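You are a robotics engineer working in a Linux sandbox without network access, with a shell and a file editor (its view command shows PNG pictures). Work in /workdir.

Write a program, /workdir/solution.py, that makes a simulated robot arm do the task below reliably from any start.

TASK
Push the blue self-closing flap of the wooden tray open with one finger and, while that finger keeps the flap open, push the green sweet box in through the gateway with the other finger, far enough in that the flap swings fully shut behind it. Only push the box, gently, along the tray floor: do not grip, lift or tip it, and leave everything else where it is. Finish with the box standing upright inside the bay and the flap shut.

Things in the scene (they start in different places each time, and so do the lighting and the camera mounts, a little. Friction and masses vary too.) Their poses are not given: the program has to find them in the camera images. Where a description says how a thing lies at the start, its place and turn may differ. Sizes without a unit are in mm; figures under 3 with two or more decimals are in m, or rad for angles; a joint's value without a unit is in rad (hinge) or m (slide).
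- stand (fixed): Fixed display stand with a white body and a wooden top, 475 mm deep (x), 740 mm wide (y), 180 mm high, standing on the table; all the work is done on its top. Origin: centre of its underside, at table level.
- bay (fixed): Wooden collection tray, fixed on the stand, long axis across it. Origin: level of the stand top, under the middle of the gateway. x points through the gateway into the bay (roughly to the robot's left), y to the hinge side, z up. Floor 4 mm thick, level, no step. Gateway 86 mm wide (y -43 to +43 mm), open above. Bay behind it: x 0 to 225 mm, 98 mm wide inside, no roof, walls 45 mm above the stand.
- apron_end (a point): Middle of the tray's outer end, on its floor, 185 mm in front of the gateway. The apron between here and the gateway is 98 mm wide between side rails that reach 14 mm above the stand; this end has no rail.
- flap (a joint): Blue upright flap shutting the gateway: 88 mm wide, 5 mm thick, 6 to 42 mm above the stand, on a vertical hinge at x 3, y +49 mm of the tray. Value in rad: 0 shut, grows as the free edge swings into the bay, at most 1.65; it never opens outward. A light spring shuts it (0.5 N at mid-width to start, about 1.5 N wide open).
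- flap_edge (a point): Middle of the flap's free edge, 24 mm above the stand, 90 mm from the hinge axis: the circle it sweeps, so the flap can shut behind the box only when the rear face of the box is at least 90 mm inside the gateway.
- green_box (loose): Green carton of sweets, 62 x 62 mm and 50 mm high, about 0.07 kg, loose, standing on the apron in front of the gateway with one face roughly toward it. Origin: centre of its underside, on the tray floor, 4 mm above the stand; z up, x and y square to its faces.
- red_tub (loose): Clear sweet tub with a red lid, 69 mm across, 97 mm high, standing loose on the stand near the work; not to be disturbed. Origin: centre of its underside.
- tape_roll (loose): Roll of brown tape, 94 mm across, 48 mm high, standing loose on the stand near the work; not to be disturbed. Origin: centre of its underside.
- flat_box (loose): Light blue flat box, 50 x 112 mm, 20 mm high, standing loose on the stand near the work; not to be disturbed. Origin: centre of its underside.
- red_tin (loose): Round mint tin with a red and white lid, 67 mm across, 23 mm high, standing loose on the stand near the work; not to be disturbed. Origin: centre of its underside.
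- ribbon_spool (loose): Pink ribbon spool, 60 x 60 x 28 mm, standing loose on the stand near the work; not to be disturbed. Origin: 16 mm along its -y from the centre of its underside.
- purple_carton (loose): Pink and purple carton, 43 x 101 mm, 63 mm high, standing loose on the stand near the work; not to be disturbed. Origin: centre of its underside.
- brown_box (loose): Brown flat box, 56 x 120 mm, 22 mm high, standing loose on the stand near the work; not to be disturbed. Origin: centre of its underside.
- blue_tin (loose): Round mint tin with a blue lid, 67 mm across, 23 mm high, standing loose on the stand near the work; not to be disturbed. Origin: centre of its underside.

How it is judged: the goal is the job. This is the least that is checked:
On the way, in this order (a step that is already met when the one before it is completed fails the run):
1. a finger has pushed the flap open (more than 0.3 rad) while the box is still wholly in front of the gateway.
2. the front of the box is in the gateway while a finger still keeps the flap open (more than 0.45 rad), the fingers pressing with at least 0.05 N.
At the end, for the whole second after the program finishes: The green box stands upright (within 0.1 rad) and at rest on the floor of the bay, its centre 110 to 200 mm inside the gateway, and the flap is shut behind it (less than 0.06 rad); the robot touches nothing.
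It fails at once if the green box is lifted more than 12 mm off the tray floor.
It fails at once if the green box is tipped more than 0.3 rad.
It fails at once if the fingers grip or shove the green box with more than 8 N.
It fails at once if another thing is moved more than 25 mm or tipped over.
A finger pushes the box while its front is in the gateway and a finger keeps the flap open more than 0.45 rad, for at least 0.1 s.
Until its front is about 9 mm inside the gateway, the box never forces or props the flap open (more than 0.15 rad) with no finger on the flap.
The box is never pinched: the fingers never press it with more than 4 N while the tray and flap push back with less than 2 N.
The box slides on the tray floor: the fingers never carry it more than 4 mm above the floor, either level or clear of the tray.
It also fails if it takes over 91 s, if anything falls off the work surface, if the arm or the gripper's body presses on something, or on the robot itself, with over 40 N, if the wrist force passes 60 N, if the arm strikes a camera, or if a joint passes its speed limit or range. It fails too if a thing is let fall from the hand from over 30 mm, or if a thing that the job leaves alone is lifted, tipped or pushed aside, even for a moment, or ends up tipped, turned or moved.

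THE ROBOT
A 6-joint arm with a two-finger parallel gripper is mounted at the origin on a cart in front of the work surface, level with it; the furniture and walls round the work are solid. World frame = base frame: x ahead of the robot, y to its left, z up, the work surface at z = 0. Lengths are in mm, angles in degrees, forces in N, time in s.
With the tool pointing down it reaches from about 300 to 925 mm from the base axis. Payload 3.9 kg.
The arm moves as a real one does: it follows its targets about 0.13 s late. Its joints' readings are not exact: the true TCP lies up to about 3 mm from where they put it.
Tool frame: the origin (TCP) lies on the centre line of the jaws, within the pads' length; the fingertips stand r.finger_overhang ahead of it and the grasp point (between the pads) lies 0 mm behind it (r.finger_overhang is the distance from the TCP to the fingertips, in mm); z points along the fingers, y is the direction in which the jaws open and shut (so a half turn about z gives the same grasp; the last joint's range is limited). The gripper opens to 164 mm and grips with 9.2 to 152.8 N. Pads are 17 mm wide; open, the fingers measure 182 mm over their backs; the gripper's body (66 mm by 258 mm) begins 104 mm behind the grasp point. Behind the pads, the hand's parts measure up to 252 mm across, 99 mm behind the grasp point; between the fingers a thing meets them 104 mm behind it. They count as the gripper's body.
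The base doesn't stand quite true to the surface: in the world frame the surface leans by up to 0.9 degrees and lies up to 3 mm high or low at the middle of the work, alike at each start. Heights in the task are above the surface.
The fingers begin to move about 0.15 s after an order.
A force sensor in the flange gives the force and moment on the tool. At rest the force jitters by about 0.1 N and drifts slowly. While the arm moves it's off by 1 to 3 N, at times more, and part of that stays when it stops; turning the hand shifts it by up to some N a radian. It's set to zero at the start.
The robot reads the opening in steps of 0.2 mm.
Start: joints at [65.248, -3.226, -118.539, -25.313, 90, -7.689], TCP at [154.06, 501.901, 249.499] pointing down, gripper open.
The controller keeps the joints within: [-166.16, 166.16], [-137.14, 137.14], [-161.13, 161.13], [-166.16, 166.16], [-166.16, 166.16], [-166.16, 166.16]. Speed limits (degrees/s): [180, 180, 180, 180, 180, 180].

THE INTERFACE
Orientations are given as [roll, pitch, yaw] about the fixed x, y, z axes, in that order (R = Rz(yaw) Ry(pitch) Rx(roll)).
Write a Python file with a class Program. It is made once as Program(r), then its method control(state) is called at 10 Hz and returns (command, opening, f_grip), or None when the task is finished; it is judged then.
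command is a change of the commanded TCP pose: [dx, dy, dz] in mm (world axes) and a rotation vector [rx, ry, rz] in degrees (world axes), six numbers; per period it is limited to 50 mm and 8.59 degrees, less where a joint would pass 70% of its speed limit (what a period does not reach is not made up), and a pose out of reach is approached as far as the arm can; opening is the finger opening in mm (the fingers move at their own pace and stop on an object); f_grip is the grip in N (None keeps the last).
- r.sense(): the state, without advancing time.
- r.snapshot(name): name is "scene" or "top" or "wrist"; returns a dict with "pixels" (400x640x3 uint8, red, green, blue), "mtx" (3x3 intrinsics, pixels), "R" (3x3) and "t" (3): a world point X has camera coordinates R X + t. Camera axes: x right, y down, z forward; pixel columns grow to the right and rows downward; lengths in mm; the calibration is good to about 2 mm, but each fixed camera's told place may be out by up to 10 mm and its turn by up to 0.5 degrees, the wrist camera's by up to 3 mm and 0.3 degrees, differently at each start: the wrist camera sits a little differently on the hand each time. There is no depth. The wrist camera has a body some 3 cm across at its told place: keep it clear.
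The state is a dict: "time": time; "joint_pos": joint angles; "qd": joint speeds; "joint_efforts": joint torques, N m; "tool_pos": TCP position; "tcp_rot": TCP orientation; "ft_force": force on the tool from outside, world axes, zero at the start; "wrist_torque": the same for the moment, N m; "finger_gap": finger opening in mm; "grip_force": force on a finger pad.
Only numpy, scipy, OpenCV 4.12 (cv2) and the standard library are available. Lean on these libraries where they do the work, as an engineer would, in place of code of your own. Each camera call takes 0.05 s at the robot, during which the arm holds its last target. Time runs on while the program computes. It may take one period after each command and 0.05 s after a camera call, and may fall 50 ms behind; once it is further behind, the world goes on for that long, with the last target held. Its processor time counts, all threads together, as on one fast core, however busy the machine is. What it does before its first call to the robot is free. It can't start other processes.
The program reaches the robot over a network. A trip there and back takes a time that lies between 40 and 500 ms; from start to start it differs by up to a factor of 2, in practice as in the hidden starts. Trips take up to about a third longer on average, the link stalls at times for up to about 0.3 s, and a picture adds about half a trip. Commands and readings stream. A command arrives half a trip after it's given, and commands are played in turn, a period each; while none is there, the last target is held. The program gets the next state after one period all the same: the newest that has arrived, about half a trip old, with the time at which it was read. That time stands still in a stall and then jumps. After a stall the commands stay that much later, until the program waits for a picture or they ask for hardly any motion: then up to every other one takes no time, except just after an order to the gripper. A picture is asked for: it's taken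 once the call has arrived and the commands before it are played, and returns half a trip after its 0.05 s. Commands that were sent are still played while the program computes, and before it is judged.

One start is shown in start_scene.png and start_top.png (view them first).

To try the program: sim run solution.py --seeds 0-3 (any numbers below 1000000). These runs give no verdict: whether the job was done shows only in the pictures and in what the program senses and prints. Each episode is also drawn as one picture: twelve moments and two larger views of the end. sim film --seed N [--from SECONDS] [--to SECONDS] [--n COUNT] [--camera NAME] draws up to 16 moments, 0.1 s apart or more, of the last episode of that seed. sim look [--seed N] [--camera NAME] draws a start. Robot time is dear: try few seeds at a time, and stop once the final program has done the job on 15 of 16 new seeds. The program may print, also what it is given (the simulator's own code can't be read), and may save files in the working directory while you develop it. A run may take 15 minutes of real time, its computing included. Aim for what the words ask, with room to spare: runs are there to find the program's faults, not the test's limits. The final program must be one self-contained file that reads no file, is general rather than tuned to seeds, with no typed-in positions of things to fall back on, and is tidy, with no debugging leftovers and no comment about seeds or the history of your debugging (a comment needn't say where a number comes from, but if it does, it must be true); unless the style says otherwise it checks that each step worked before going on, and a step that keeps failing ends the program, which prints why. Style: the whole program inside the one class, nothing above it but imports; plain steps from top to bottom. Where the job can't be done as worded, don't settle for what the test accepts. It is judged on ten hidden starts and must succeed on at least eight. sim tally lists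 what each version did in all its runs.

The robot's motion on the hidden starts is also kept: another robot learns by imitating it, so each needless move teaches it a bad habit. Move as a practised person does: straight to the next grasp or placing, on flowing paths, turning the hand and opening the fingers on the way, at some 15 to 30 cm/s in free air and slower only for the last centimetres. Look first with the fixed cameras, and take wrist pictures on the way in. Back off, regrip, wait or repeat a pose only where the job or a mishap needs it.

View /workdir/start_scene.png

View /workdir/start_top.png

```bash
cd /workdir; ls -la; sim --help; sim run --help; sim look --help; sim film --help; nproc; python3 -V
```

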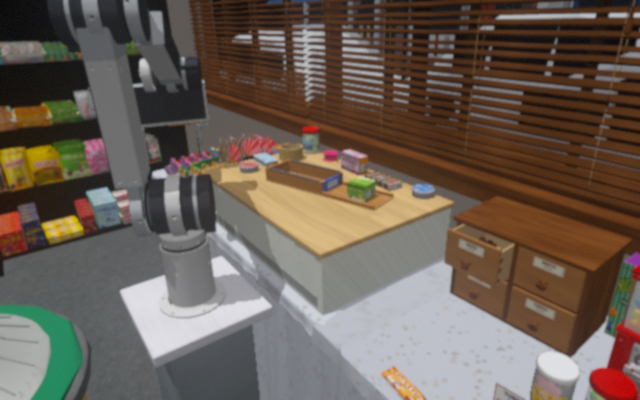

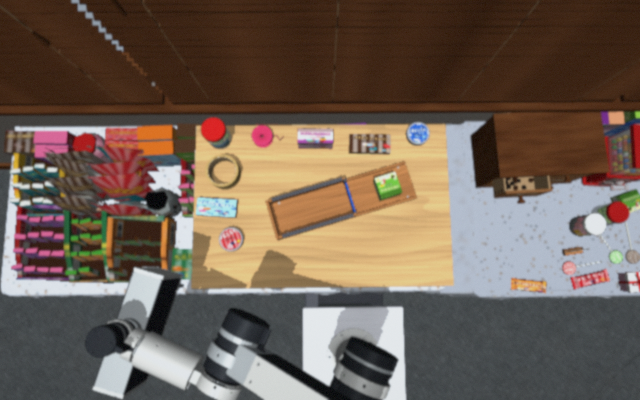

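```text
total 728
drwxr-xr-x  3 agent agent   4096 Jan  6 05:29 .
drwxr-xr-x 23 root  root    4096 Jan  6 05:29 ..
drwxr-xr-x  2 agent agent   4096 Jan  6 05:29 pics
-rw-r--r--  1 agent agent 354440 Jan  1  1970 start_scene.png
-rw-r--r--  1 agent agent 375791 Jan  1  1970 start_top.png
usage: sim [-h] {run,look,film,tally} ...

positional arguments:
  {run,look,film,tally}

options:
  -h, --help            show this help message and exit
usage: sim run [-h] [--seeds SEEDS] [--film] program

positional arguments:
  program

options:
  -h, --help     show this help message and exit
  --seeds SEEDS
  --film
usage: sim look [-h] [--seed SEED] [--camera CAMERA]

options:
  -h, --help       show this help message and exit
  --seed SEED
  --camera CAMERA
usage: sim film [-h] [--seed SEED] [--from START] [--to STOP] [--n N]
                [--camera CAMERA]

options:
  -h, --help       show this help message and exit
  --seed SEED
  --from START
  --to STOP
  --n N
  --camera CAMERA
4
Python 3.13.15
```

```bash
cd /workdir; for s in 0 1 2; do sim look --seed $s; done; sim look --seed 0 --camera wrist; ls pics; python3 -c "import matplotlib, PIL; print('ok')"; pip list 2>/dev/null
```

```text
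picture: /workdir/pics/look_1.png
picture: /workdir/pics/look_2.png
picture: /workdir/pics/look_3.png
picture: /workdir/pics/look_4.png
look_1.png
look_2.png
look_3.png
look_4.png
Traceback (most recent call last):
  File "<string>", line 1, in <module>
    import matplotlib, PIL; print('ok')
    ^^^^^^^^^^^^^^^^^^^^^^
ModuleNotFoundError: No module named 'matplotlib'
```

View /workdir/pics/look_1.png

View /workdir/pics/look_4.png

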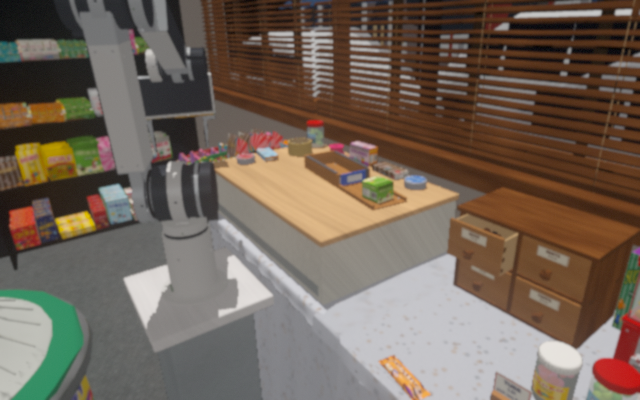

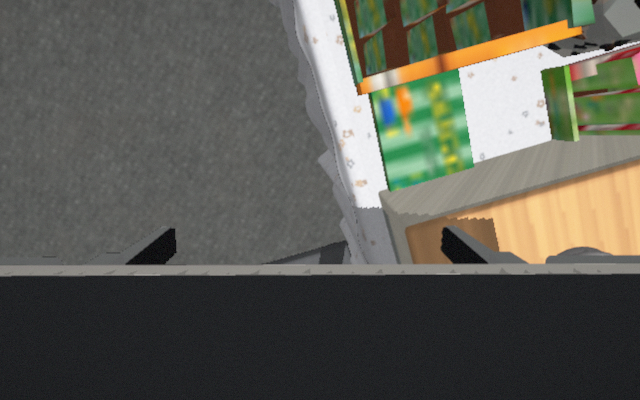

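```bash
cd /workdir; mkdir -p dev data; cat > dev/probe.py <<'E'
import numpy as np, pickle, time
class Program:
    def __init__(s,r):
        s.r=r
    def control(s,st):
        r=s.r
        d={n:r.snapshot(n) for n in("top","scene","wrist")}
        d['st']=st
        np.set_printoptions(precision=3,suppress=True)
        print(st, r.finger_overhang, [a for a in dir(r) if a[0]!='_'])
        for n in("top","scene","wrist"):
            c=d[n]; R=np.array(c['R']);print(n,np.array(c['mtx']).ravel(),R.ravel(),-R.T@c['t'], c.keys())
        print(r.sense()['time'])
        pickle.dump(d,open('/workdir/data/p_%d.pkl'%int(time.time()*1000),'wb'))
        return None
E
sim run dev/probe.py --seeds 0-5; ls data
```

```text
seed 0: ran (2.8 s)
  peaks (forces smoothed over 0.04 s; joint_speed as a share of its limit): {'wrist_N': 0.03, 'joint_speed': 0.0}
  printed:
    {'time': 0.0, 'joint_pos': array([  65.247,   -3.223, -118.573,  -25.288,   90.   ,   -7.693]), 'qd': array([ 0.055, -0.058, -0.081,  0.016, -0.064,  0.001]), 'joint_efforts': array([ -0.081, -31.128,  29.574,  -7.854,  -0.031,   0.021]), 'tool_pos': array([153.909, 501.541, 249.055]), 'tcp_rot': array([-179.991,    0.061,   72.94 ]), 'ft_force': array([0., 0., 0.]), 'wrist_torque': array([-0.   , -0.001,  0.   ]), 'grip_force': 0.0, 'finger_gap': 164.052} 11.0 ['PlanningError', 'finger_overhang', 'sense', 'snapshot']
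    top [442.67    0.    328.499   0.    442.67  201.299   0.      0.      1.   ] [-0.    -1.     0.005 -0.991 -0.    -0.137  0.137 -0.005 -0.991] [ 306.579   98.653 1443.042] dict_keys(['pixels', 'mtx', 'R', 't'])
    scene [430.568   0.    323.285   0.    430.568 192.123   0.      0.      1.   ] [ 0.824 -0.565 -0.035 -0.238 -0.289 -0.927  0.514  0.773 -0.372] [ -247.258 -1005.016   657.584] dict_keys(['pixels', 'mtx', 'R', 't'])
    wrist [391.886   0.    314.879   0.    391.886 197.962   0.      0.      1.   ] [ 0.955 -0.295 -0.    -0.288 -0.933  0.214 -0.063 -0.204 -0.977] [180.723 573.28  472.058] dict_keys(['pixels', 'mtx', 'R', 't'])
    1.35
seed 1: ran (2.96 s)
  peaks (forces smoothed over 0.04 s; joint_speed as a share of its limit): {'wrist_N': 0.03, 'joint_speed': 0.0}
  printed:
    {'time': 0.0, 'joint_pos': array([  65.249,   -3.221, -118.576,  -25.29 ,   90.001,   -7.688]), 'qd': array([-0.01 , -0.012, -0.068,  0.051,  0.116,  0.083]), 'joint_efforts': array([ -0.07 , -31.197,  29.6  ,  -7.847,   0.028,   0.049]), 'tool_pos': array([153.884, 501.537, 249.02 ]), 'tcp_rot': array([-179.99 ,    0.064,   72.937]), 'ft_force': array([0., 0., 0.]), 'wrist_torque': array([0.009, 0.006, 0.003]), 'grip_force': 0.0, 'finger_gap': 164.052} 11.0 ['PlanningError', 'finger_overhang', 'sense', 'snapshot']
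    top [442.67    0.    328.499   0.    442.67  201.299   0.      0.      1.   ] [-0.019 -1.     0.005 -0.993  0.018 -0.113  0.113 -0.007 -0.994] [ 301.372   89.451 1435.433] dict_keys(['pixels', 'mtx', 'R', 't'])
    scene [430.568   0.    323.285   0.    430.568 192.123   0.      0.      1.   ] [ 0.827 -0.562 -0.006 -0.214 -0.306 -0.928  0.519  0.769 -0.373] [-229.363 -985.466  656.283] dict_keys(['pixels', 'mtx', 'R', 't'])
    wrist [391.886   0.    314.879   0.    391.886 197.962   0.      0.      1.   ] [ 0.955 -0.295 -0.    -0.288 -0.933  0.214 -0.063 -0.204 -0.977] [180.724 573.279 472.06 ] dict_keys(['pixels', 'mtx', 'R', 't'])
    1.4667
seed 2: ran (2.97 s)
  peaks (forces smoothed over 0.04 s; joint_speed as a share of its limit): {'wrist_N': 0.03, 'joint_speed': 0.0}
  printed:
    {'time': 0.0, 'joint_pos': array([  65.252,   -3.221, -118.574,  -25.289,   89.999,   -7.687]), 'qd': array([-0.022, -0.071,  0.072,  0.089,  0.071, -0.068]), 'joint_efforts': array([ -0.081, -31.243,  29.572,  -7.855,  -0.026,  -0.038]), 'tool_pos': array([153.871, 501.54 , 249.024]), 'tcp_rot': array([-179.993,    0.065,   72.938]), 'ft_force': array([0., 0., 0.]), 'wrist_torque': array([-0.   ,  0.001,  0.001]), 'grip_force': 0.0, 'finger_gap': 164.052} 11.0 ['PlanningError', 'finger_overhang', 'sense', 'snapshot']
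    top [442.67    0.    328.499   0.    442.67  201.299   0.      0.      1.   ] [-0.03  -1.    -0.005 -0.99   0.03  -0.135  0.135  0.001 -0.991] [ 291.309   80.107 1468.845] dict_keys(['pixels', 'mtx', 'R', 't'])
    scene [430.568   0.    323.285   0.    430.568 192.123   0.      0.      1.   ] [ 0.83  -0.557  0.    -0.21  -0.313 -0.926  0.516  0.769 -0.377] [ -253.183 -1002.08    662.23 ] dict_keys(['pixels', 'mtx', 'R', 't'])
    wrist [391.886   0.    314.879   0.    391.886 197.962   0.      0.      1.   ] [ 0.955 -0.295 -0.    -0.288 -0.933  0.214 -0.063 -0.204 -0.977] [180.72  573.28  472.059] dict_keys(['pixels', 'mtx', 'R', 't'])
    1.5083
seed 3: ran (2.73 s)
  peaks (forces smoothed over 0.04 s; joint_speed as a share of its limit): {'wrist_N': 0.03, 'joint_speed': 0.0}
  printed:
    {'time': 0.0, 'joint_pos': array([  65.25 ,   -3.221, -118.576,  -25.289,   90.004,   -7.689]), 'qd': array([-0.037,  0.018,  0.023,  0.107, -0.005, -0.046]), 'joint_efforts': array([ -0.125, -31.321,  29.56 ,  -7.796,  -0.001,  -0.008]), 'tool_pos': array([153.859, 501.532, 249.01 ]), 'tcp_rot': array([-179.988,    0.065,   72.939]), 'ft_force': array([0., 0., 0.]), 'wrist_torque': array([-0.007,  0.001,  0.005]), 'grip_force': 0.0, 'finger_gap': 164.052} 11.0 ['PlanningError', 'finger_overhang', 'sense', 'snapshot']
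    top [442.67    0.    328.499   0.    442.67  201.299   0.      0.      1.   ] [-0.012 -1.     0.001 -0.993  0.012 -0.12   0.12  -0.002 -0.993] [ 306.065   79.913 1462.849] dict_keys(['pixels', 'mtx', 'R', 't'])
    scene [430.568   0.    323.285   0.    430.568 192.123   0.      0.      1.   ] [ 0.842 -0.539  0.024 -0.184 -0.328 -0.926  0.507  0.776 -0.376] [-242.307 -989.488  666.697] dict_keys(['pixels', 'mtx', 'R', 't'])
    wrist [391.886   0.    314.879   0.    391.886 197.962   0.      0.      1.   ] [ 0.955 -0.295 -0.    -0.288 -0.933  0.214 -0.063 -0.204 -0.977] [180.722 573.279 472.059] dict_keys(['pixels', 'mtx', 'R', 't'])
    1.275
seed 4: ran (2.97 s)
  peaks (forces smoothed over 0.04 s; joint_speed as a share of its limit): {'wrist_N': 0.03, 'joint_speed': 0.0}
  printed:
    {'time': 0.0, 'joint_pos': array([  65.249,   -3.221, -118.575,  -25.287,   90.001,   -7.689]), 'qd': array([-0.002, -0.006, -0.014,  0.013, -0.029,  0.023]), 'joint_efforts': array([ -0.09 , -31.284,  29.56 ,  -7.835,  -0.073,  -0.029]), 'tool_pos': array([153.873, 501.529, 249.014]), 'tcp_rot': array([-179.99 ,    0.066,   72.939]), 'ft_force': array([0., 0., 0.]), 'wrist_torque': array([ 0.001, -0.002,  0.011]), 'grip_force': 0.0, 'finger_gap': 164.052} 11.0 ['PlanningError', 'finger_overhang', 'sense', 'snapshot']
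    top [442.67    0.    328.499   0.    442.67  201.299   0.      0.      1.   ] [-0.035 -0.999  0.007 -0.99   0.034 -0.139  0.139 -0.011 -0.99 ] [ 304.358   87.062 1430.275] dict_keys(['pixels', 'mtx', 'R', 't'])
    scene [430.568   0.    323.285   0.    430.568 192.123   0.      0.      1.   ] [ 0.829 -0.559  0.    -0.223 -0.33  -0.917  0.513  0.76  -0.399] [-236.176 -979.849  681.533] dict_keys(['pixels', 'mtx', 'R', 't'])
    wrist [391.886   0.    314.879   0.    391.886 197.962   0.      0.      1.   ] [ 0.955 -0.295 -0.    -0.288 -0.933  0.214 -0.063 -0.204 -0.977] [180.726 573.279 472.06 ] dict_keys(['pixels', 'mtx', 'R', 't'])
    1.5
seed 5: ran (3.36 s)
  peaks (forces smoothed over 0.04 s; joint_speed as a share of its limit): {'wrist_N': 0.03, 'joint_speed': 0.0}
  printed:
    {'time': 0.0, 'joint_pos': array([  65.25 ,   -3.223, -118.576,  -25.292,   90.002,   -7.692]), 'qd': array([ 0.033,  0.071, -0.033, -0.029,  0.043, -0.001]), 'joint_efforts': array([ -0.085, -31.38 ,  29.507,  -7.81 ,  -0.087,   0.024]), 'tool_pos': array([153.877, 501.55 , 249.046]), 'tcp_rot': array([-179.99 ,    0.06 ,   72.942]), 'ft_force': array([0., 0., 0.]), 'wrist_torque': array([-0.01 , -0.004, -0.001]), 'grip_force': 0.0, 'finger_gap': 164.052} 11.0 ['PlanningError', 'finger_overhang', 'sense', 'snapshot']
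    top [442.67    0.    328.499   0.    442.67  201.299   0.      0.      1.   ] [-0.022 -1.     0.004 -0.989  0.022 -0.145  0.145 -0.007 -0.989] [ 280.182   86.61  1461.575] dict_keys(['pixels', 'mtx', 'R', 't'])
    scene [430.568   0.    323.285   0.    430.568 192.123   0.      0.      1.   ] [ 0.821 -0.57  -0.016 -0.219 -0.29  -0.932  0.527  0.769 -0.363] [-238.449 -974.829  657.06 ] dict_keys(['pixels', 'mtx', 'R', 't'])
    wrist [391.886   0.    314.879   0.    391.886 197.962   0.      0.      1.   ] [ 0.955 -0.295 -0.    -0.288 -0.933  0.214 -0.063 -0.204 -0.977] [180.719 573.28  472.058] dict_keys(['pixels', 'mtx', 'R', 't'])
    1.8417
6 run
p_1799213432408.pkl
p_1799213432448.pkl
p_1799213432515.pkl
p_1799213433000.pkl
p_1799213437059.pkl
p_1799213437185.pkl
```

```bash
cd /workdir; cat > dev/ortho.py <<'E'
import pickle,glob,numpy as np,cv2
def ortho(c,z,x0=230,x1=830,y0=-230,y1=630,s=1):
    X,Y=np.meshgrid(np.arange(x1,x0,-s),np.arange(y1,y0,-s),indexing='ij')
    P=np.stack([X,Y,np.full_like(X,z)],-1)@np.array(c['R']).T+c['t']
    p=P@np.array(c['mtx']).T
    return cv2.remap(c['pixels'],(p[...,0]/p[...,2]).astype('f'),(p[...,1]/p[...,2]).astype('f'),cv2.INTER_CUBIC)
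if __name__=='__main__':
    ims=[ortho(pickle.load(open(f,'rb'))['top'],184) for f in sorted(glob.glob('data/p_*'))]
    cv2.imwrite('pics/o.png',np.vstack([np.hstack(ims[i:i+2]) for i in (0,2,4)])[...,::-1])
E
python3 dev/ortho.py
```

View /workdir/pics/o.png

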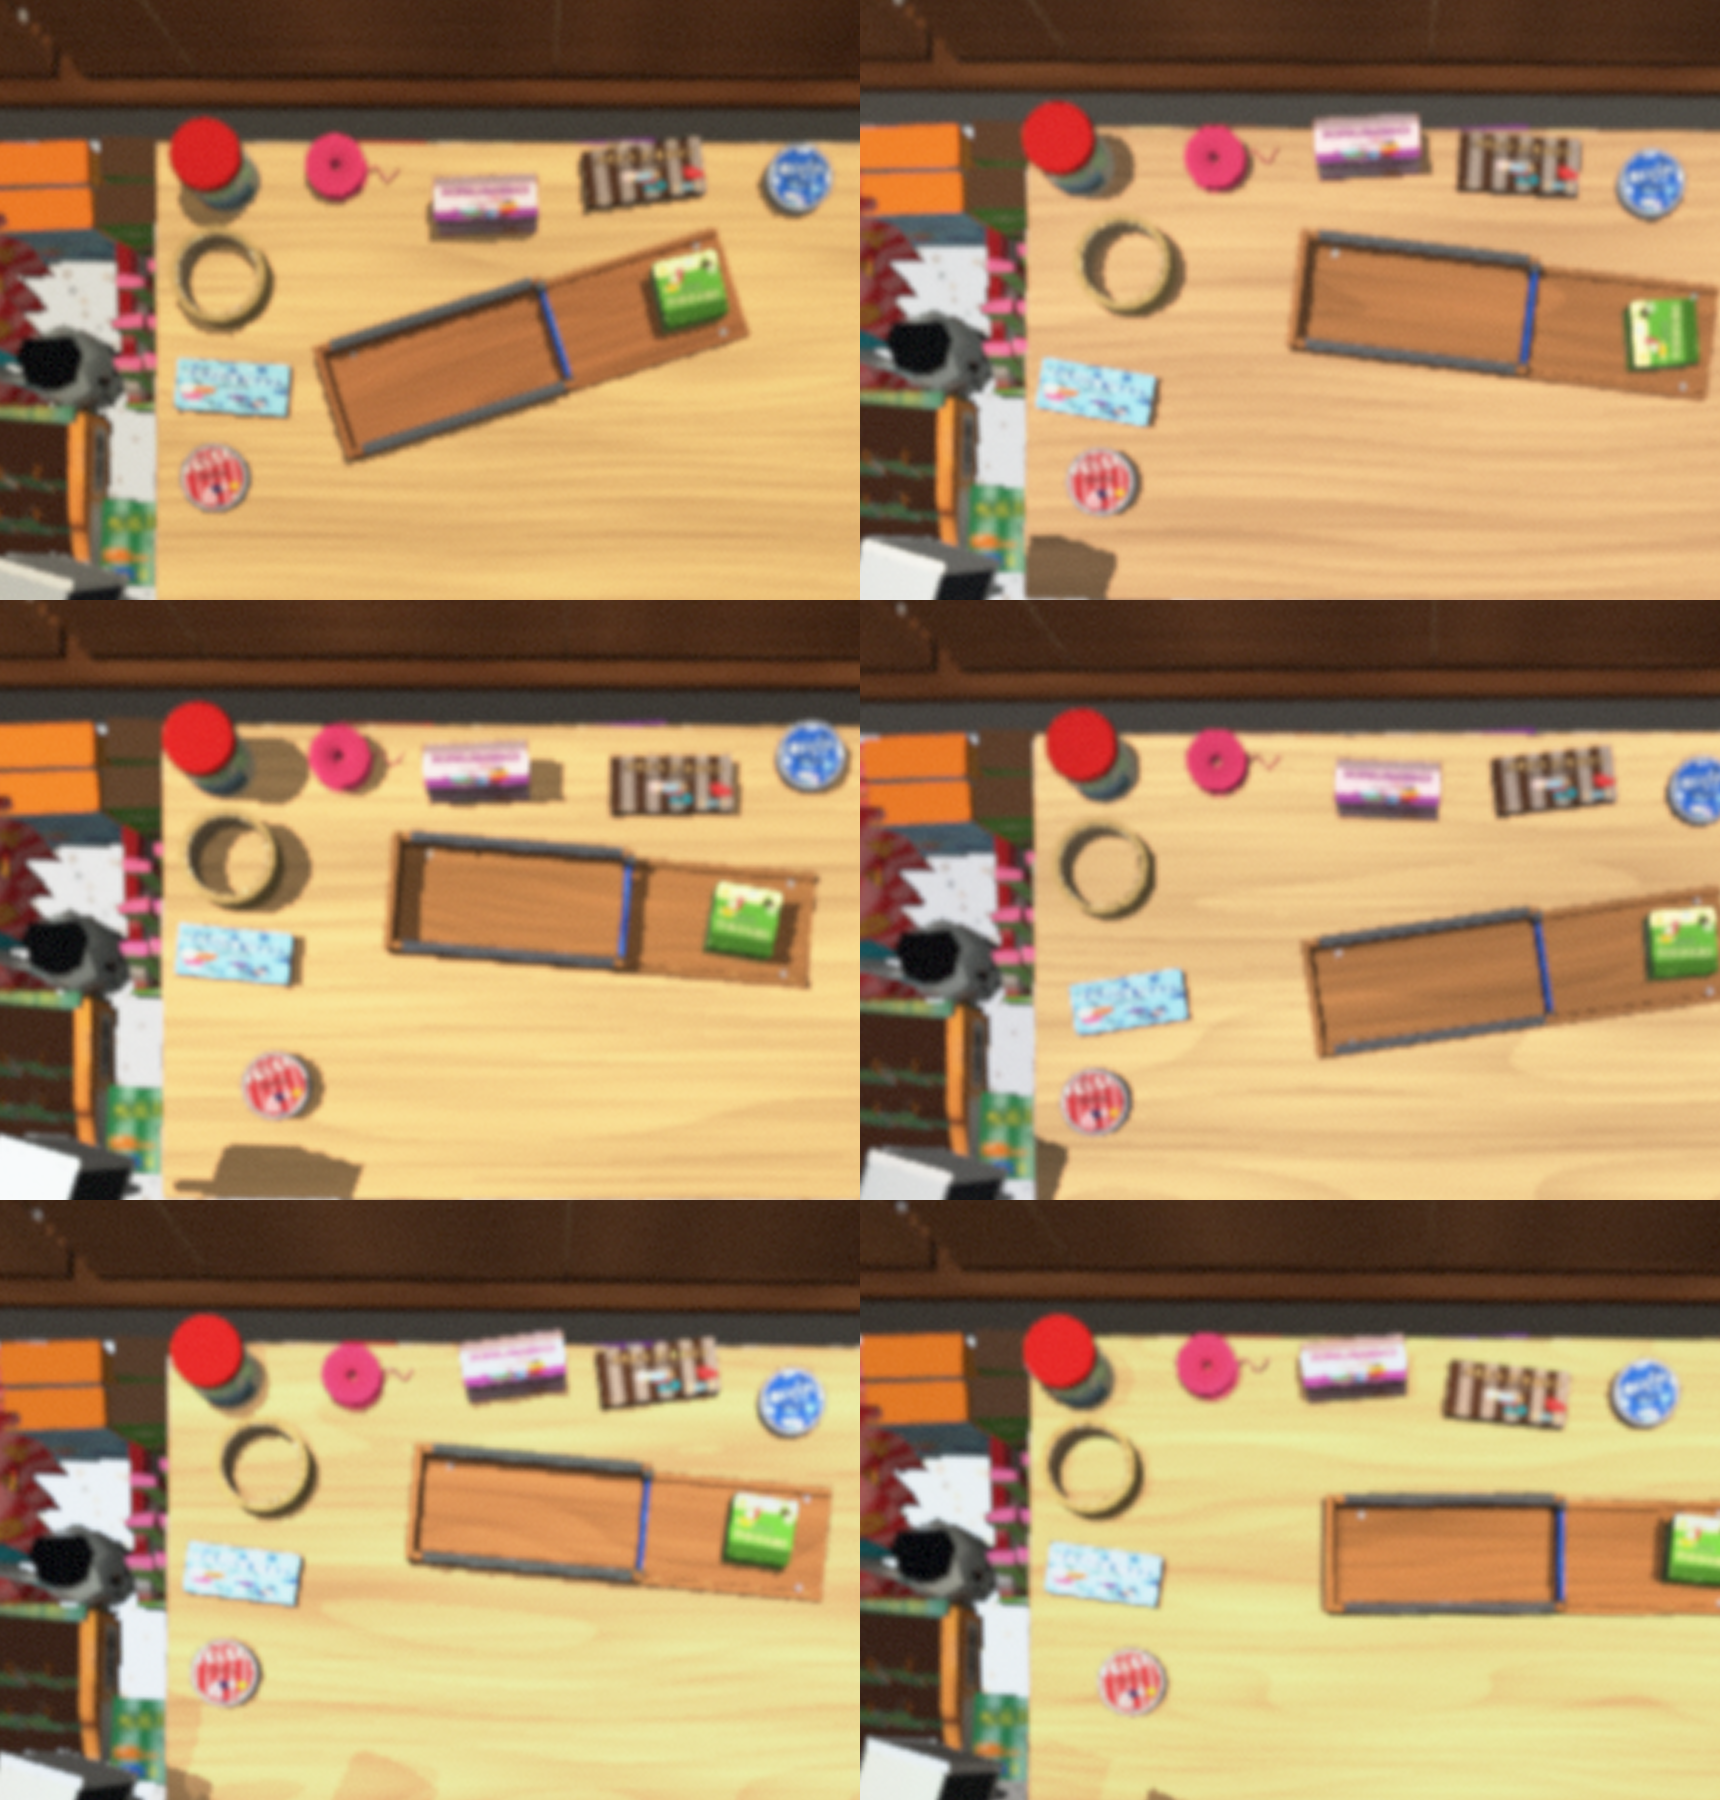

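```bash
cd /workdir; cat > dev/coarse.py <<'E'
import pickle,glob,numpy as np,cv2
def coarse(c,dbg=False):
    def plan(z):
        X,Y=np.meshgrid(np.arange(200,760,2.),np.arange(-500,600,2.),indexing='ij')
        p=(np.stack([X,Y,np.full_like(X,z)],-1)@np.array(c['R']).T+c['t'])@np.array(c['mtx']).T
        return cv2.remap(c['pixels'],(p[...,0]/p[...,2]).astype('f'),(p[...,1]/p[...,2]).astype('f'),cv2.INTER_LINEAR),np.stack([X,Y],-1)
    def blobs(z,lo,hi):
        im,xy=plan(z); m=cv2.inRange(cv2.cvtColor(im,cv2.COLOR_RGB2HSV),lo,hi)
        n,l,st,_=cv2.connectedComponentsWithStats(m)
        return [cv2.minAreaRect(xy[l==i].astype('f')) for i in range(1,n) if st[i,4]>25]
    B=blobs(215,(105,90,50),(130,255,255)); G=blobs(225,(35,90,50),(75,255,255))
    if dbg: print('B',[np.round([*b[0],*b[1],b[2]]).tolist() for b in B]);print('G',[np.round([*b[0],*b[1],b[2]]).tolist() for b in G])
    for b in B:
        if 65<max(b[1])<105 and min(b[1])<28:
            for g in G:
                d=np.subtract(b[0],g[0])
                if 45<max(g[1])<95 and 80<np.hypot(*d)<180:
                    a=b[2]+(90 if b[1][0]>b[1][1] else 0)
                    if np.dot(d,[np.cos(np.radians(a)),np.sin(np.radians(a))])<0:a+=180
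                    return np.array(b[0]),a%360,np.array(g[0])
if __name__=='__main__':
    for f in sorted(glob.glob('data/p_*')): print(coarse(pickle.load(open(f,'rb'))['top'],True))
E
python3 dev/coarse.py
(cat dev/coarse.py | sed '/^if __name__/,$d'; cat <<'E'
import time
from scipy.spatial.transform import Rotation as Ro
class Program:
    def __init__(s,r): s.r=r; s.g=s.run(); s.log=[]; s.pics=[]
    def control(s,st):
        s.st=st; s.log.append(st); return next(s.g,None)
    def mv(s,p,yaw,gap,T):
        n=int(T*10); p0,y0=s.p.copy(),s.yaw
        for i in range(1,n+1):
            u=i/n;u=u*u*(3-2*u); q=p0+(np.array(p)-p0)*u; y=y0+(yaw-y0)*u
            c=[*(q-s.p),0,0,y-s.yaw]; s.p,s.yaw=q,y; s.log[-1]['cmd']=(*q,y,gap)
            yield c,gap,10
    def pic(s):
        c=s.r.snapshot('wrist'); s.pics.append((c,s.r.sense()))
    def run(s):
        top=s.r.snapshot('top'); f,a,b=coarse(top); print(f,a,b)
        s.p=np.array(s.st['tool_pos']); s.yaw=s.st['tcp_rot'][2]
        yield from s.mv([s.p[0]+60,s.p[1]-20,340],s.yaw-10,164,.8)
        m=(f+b)/2
        yield from s.mv([*m,400],a-90,130,2.5)
        yield from s.mv([*m,400],a-90,130,.5); s.pic()
        yield from s.mv([*m,330],a-90,130,1)
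        yield from s.mv([*m,330],a-90,130,.5); s.pic()
        yield from s.mv([*m,275],a-90,130,1)
        yield from s.mv([*m,275],a-90,130,.5); s.pic()
        s.pics.append((s.r.snapshot('scene'),s.st))
        yield from s.mv([*m,275],a-90,40,1.6); s.pic()
        for g in range(40,100,4): yield from s.mv([*m,275],a-90,g,.1)
        for g in range(100,60,-2): yield from s.mv([*m,275],a-90,g,.1)
        yield from s.mv([*f,275],a,60,1.5)
        yield from s.mv([*f,275],a,60,.5); s.pic()
        s.pics.append((s.r.snapshot('scene'),s.st))
        pickle.dump((top,s.pics,s.log),open('/workdir/data/w_%d.pkl'%int(time.time()*1000),'wb'))
E
) > dev/probe2.py; sim run dev/probe2.py --seeds 0
```

```text
B [[492.0, 76.0, 80.0, 5.0, 18.0], [634.0, -165.0, 46.0, 28.0, 90.0], [662.0, -164.0, 40.0, 14.0, 84.0]]
G [[262.0, 477.0, 19.0, 9.0, 30.0], [303.0, 491.0, 51.0, 48.0, 83.0], [306.0, 586.0, 21.0, 7.0, 79.0], [410.0, 581.0, 14.0, 8.0, 90.0], [447.0, 477.0, 25.0, 8.0, 59.0], [527.0, -55.0, 53.0, 65.0, 14.0], [585.0, 487.0, 42.0, 18.0, 90.0]]
(array([491.84240723,  76.49530792]), 107.6501235961914, array([526.58825684, -55.35294342]))
B [[508.0, -36.0, 6.0, 85.0, 83.0], [630.0, -159.0, 32.0, 48.0, 14.0], [658.0, -153.0, 15.0, 43.0, 6.0]]
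G [[317.0, 483.0, 53.0, 48.0, 83.0], [426.0, 577.0, 42.0, 8.0, 90.0], [461.0, 467.0, 28.0, 11.0, 58.0], [491.0, -172.0, 65.0, 48.0, 3.0], [484.0, -131.0, 52.0, 5.0, 4.0], [541.0, 464.0, 17.0, 7.0, 45.0], [599.0, 477.0, 46.0, 22.0, 90.0]]
(array([508.04620361, -35.63077545]), 82.87498474121094, array([ 490.76315308, -172.26185608]))
B [[516.0, 6.0, 5.0, 84.0, 86.0], [656.0, -176.0, 31.0, 49.0, 8.0], [684.0, -174.0, 44.0, 16.0, 90.0]]
G [[274.0, 471.0, 17.0, 8.0, 31.0], [316.0, 484.0, 52.0, 52.0, 86.0], [426.0, 578.0, 40.0, 13.0, 86.0], [460.0, 467.0, 23.0, 11.0, 54.0], [496.0, -107.0, 66.0, 54.0, 80.0], [540.0, 465.0, 13.0, 8.0, 34.0], [600.0, 482.0, 44.0, 20.0, 90.0]]
(array([515.93914795,   6.14720821]), 85.91438293457031, array([ 496.35418701, -106.71376038]))
B [[460.0, -50.0, 81.0, 4.0, 9.0], [634.0, -207.0, 50.0, 48.0, 90.0]]
G [[309.0, 474.0, 50.0, 48.0, 82.0], [419.0, 568.0, 40.0, 8.0, 83.0], [452.0, 454.0, 17.0, 8.0, 39.0], [475.0, -183.0, 52.0, 67.0, 5.0], [591.0, 470.0, 44.0, 22.0, 90.0]]
(array([459.93399048, -49.55990982]), 98.53076457977295, array([ 474.86120605, -183.40341187]))
B [[496.0, -10.0, 2.0, 52.0, 87.0], [612.0, -159.0, 29.0, 48.0, 15.0], [639.0, -151.0, 14.0, 42.0, 10.0]]
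G [[304.0, 481.0, 49.0, 50.0, 83.0], [449.0, 465.0, 28.0, 12.0, 54.0], [487.0, -122.0, 64.0, 53.0, 81.0], [527.0, 460.0, 15.0, 7.0, 63.0], [584.0, 476.0, 22.0, 44.0, 3.0]]
None
B [[472.0, -66.0, 84.0, 4.0, -0.0], [621.0, -154.0, 28.0, 48.0, 18.0], [647.0, -145.0, 14.0, 42.0, 13.0]]
G [[307.0, 478.0, 52.0, 50.0, 83.0], [311.0, 575.0, 22.0, 6.0, 90.0], [468.0, -200.0, 68.0, 52.0, 90.0], [450.0, 461.0, 24.0, 10.0, 52.0], [530.0, 460.0, 14.0, 7.0, 45.0], [590.0, 474.0, 44.0, 20.0, 90.0]]
(array([472., -66.]), 90.0, array([ 468., -200.]))
seed 0: ran (19.37 s)
  peaks (forces smoothed over 0.04 s; joint_speed as a share of its limit): {'wrist_N': 1.71, 'joint_speed': 0.43}
  printed:
    [508.04620361 -35.63077545] 82.87498474121094 [ 490.76315308 -172.26185608]
seed 0 drawn, picture: /workdir/pics/film_7_0.png
1 run
```

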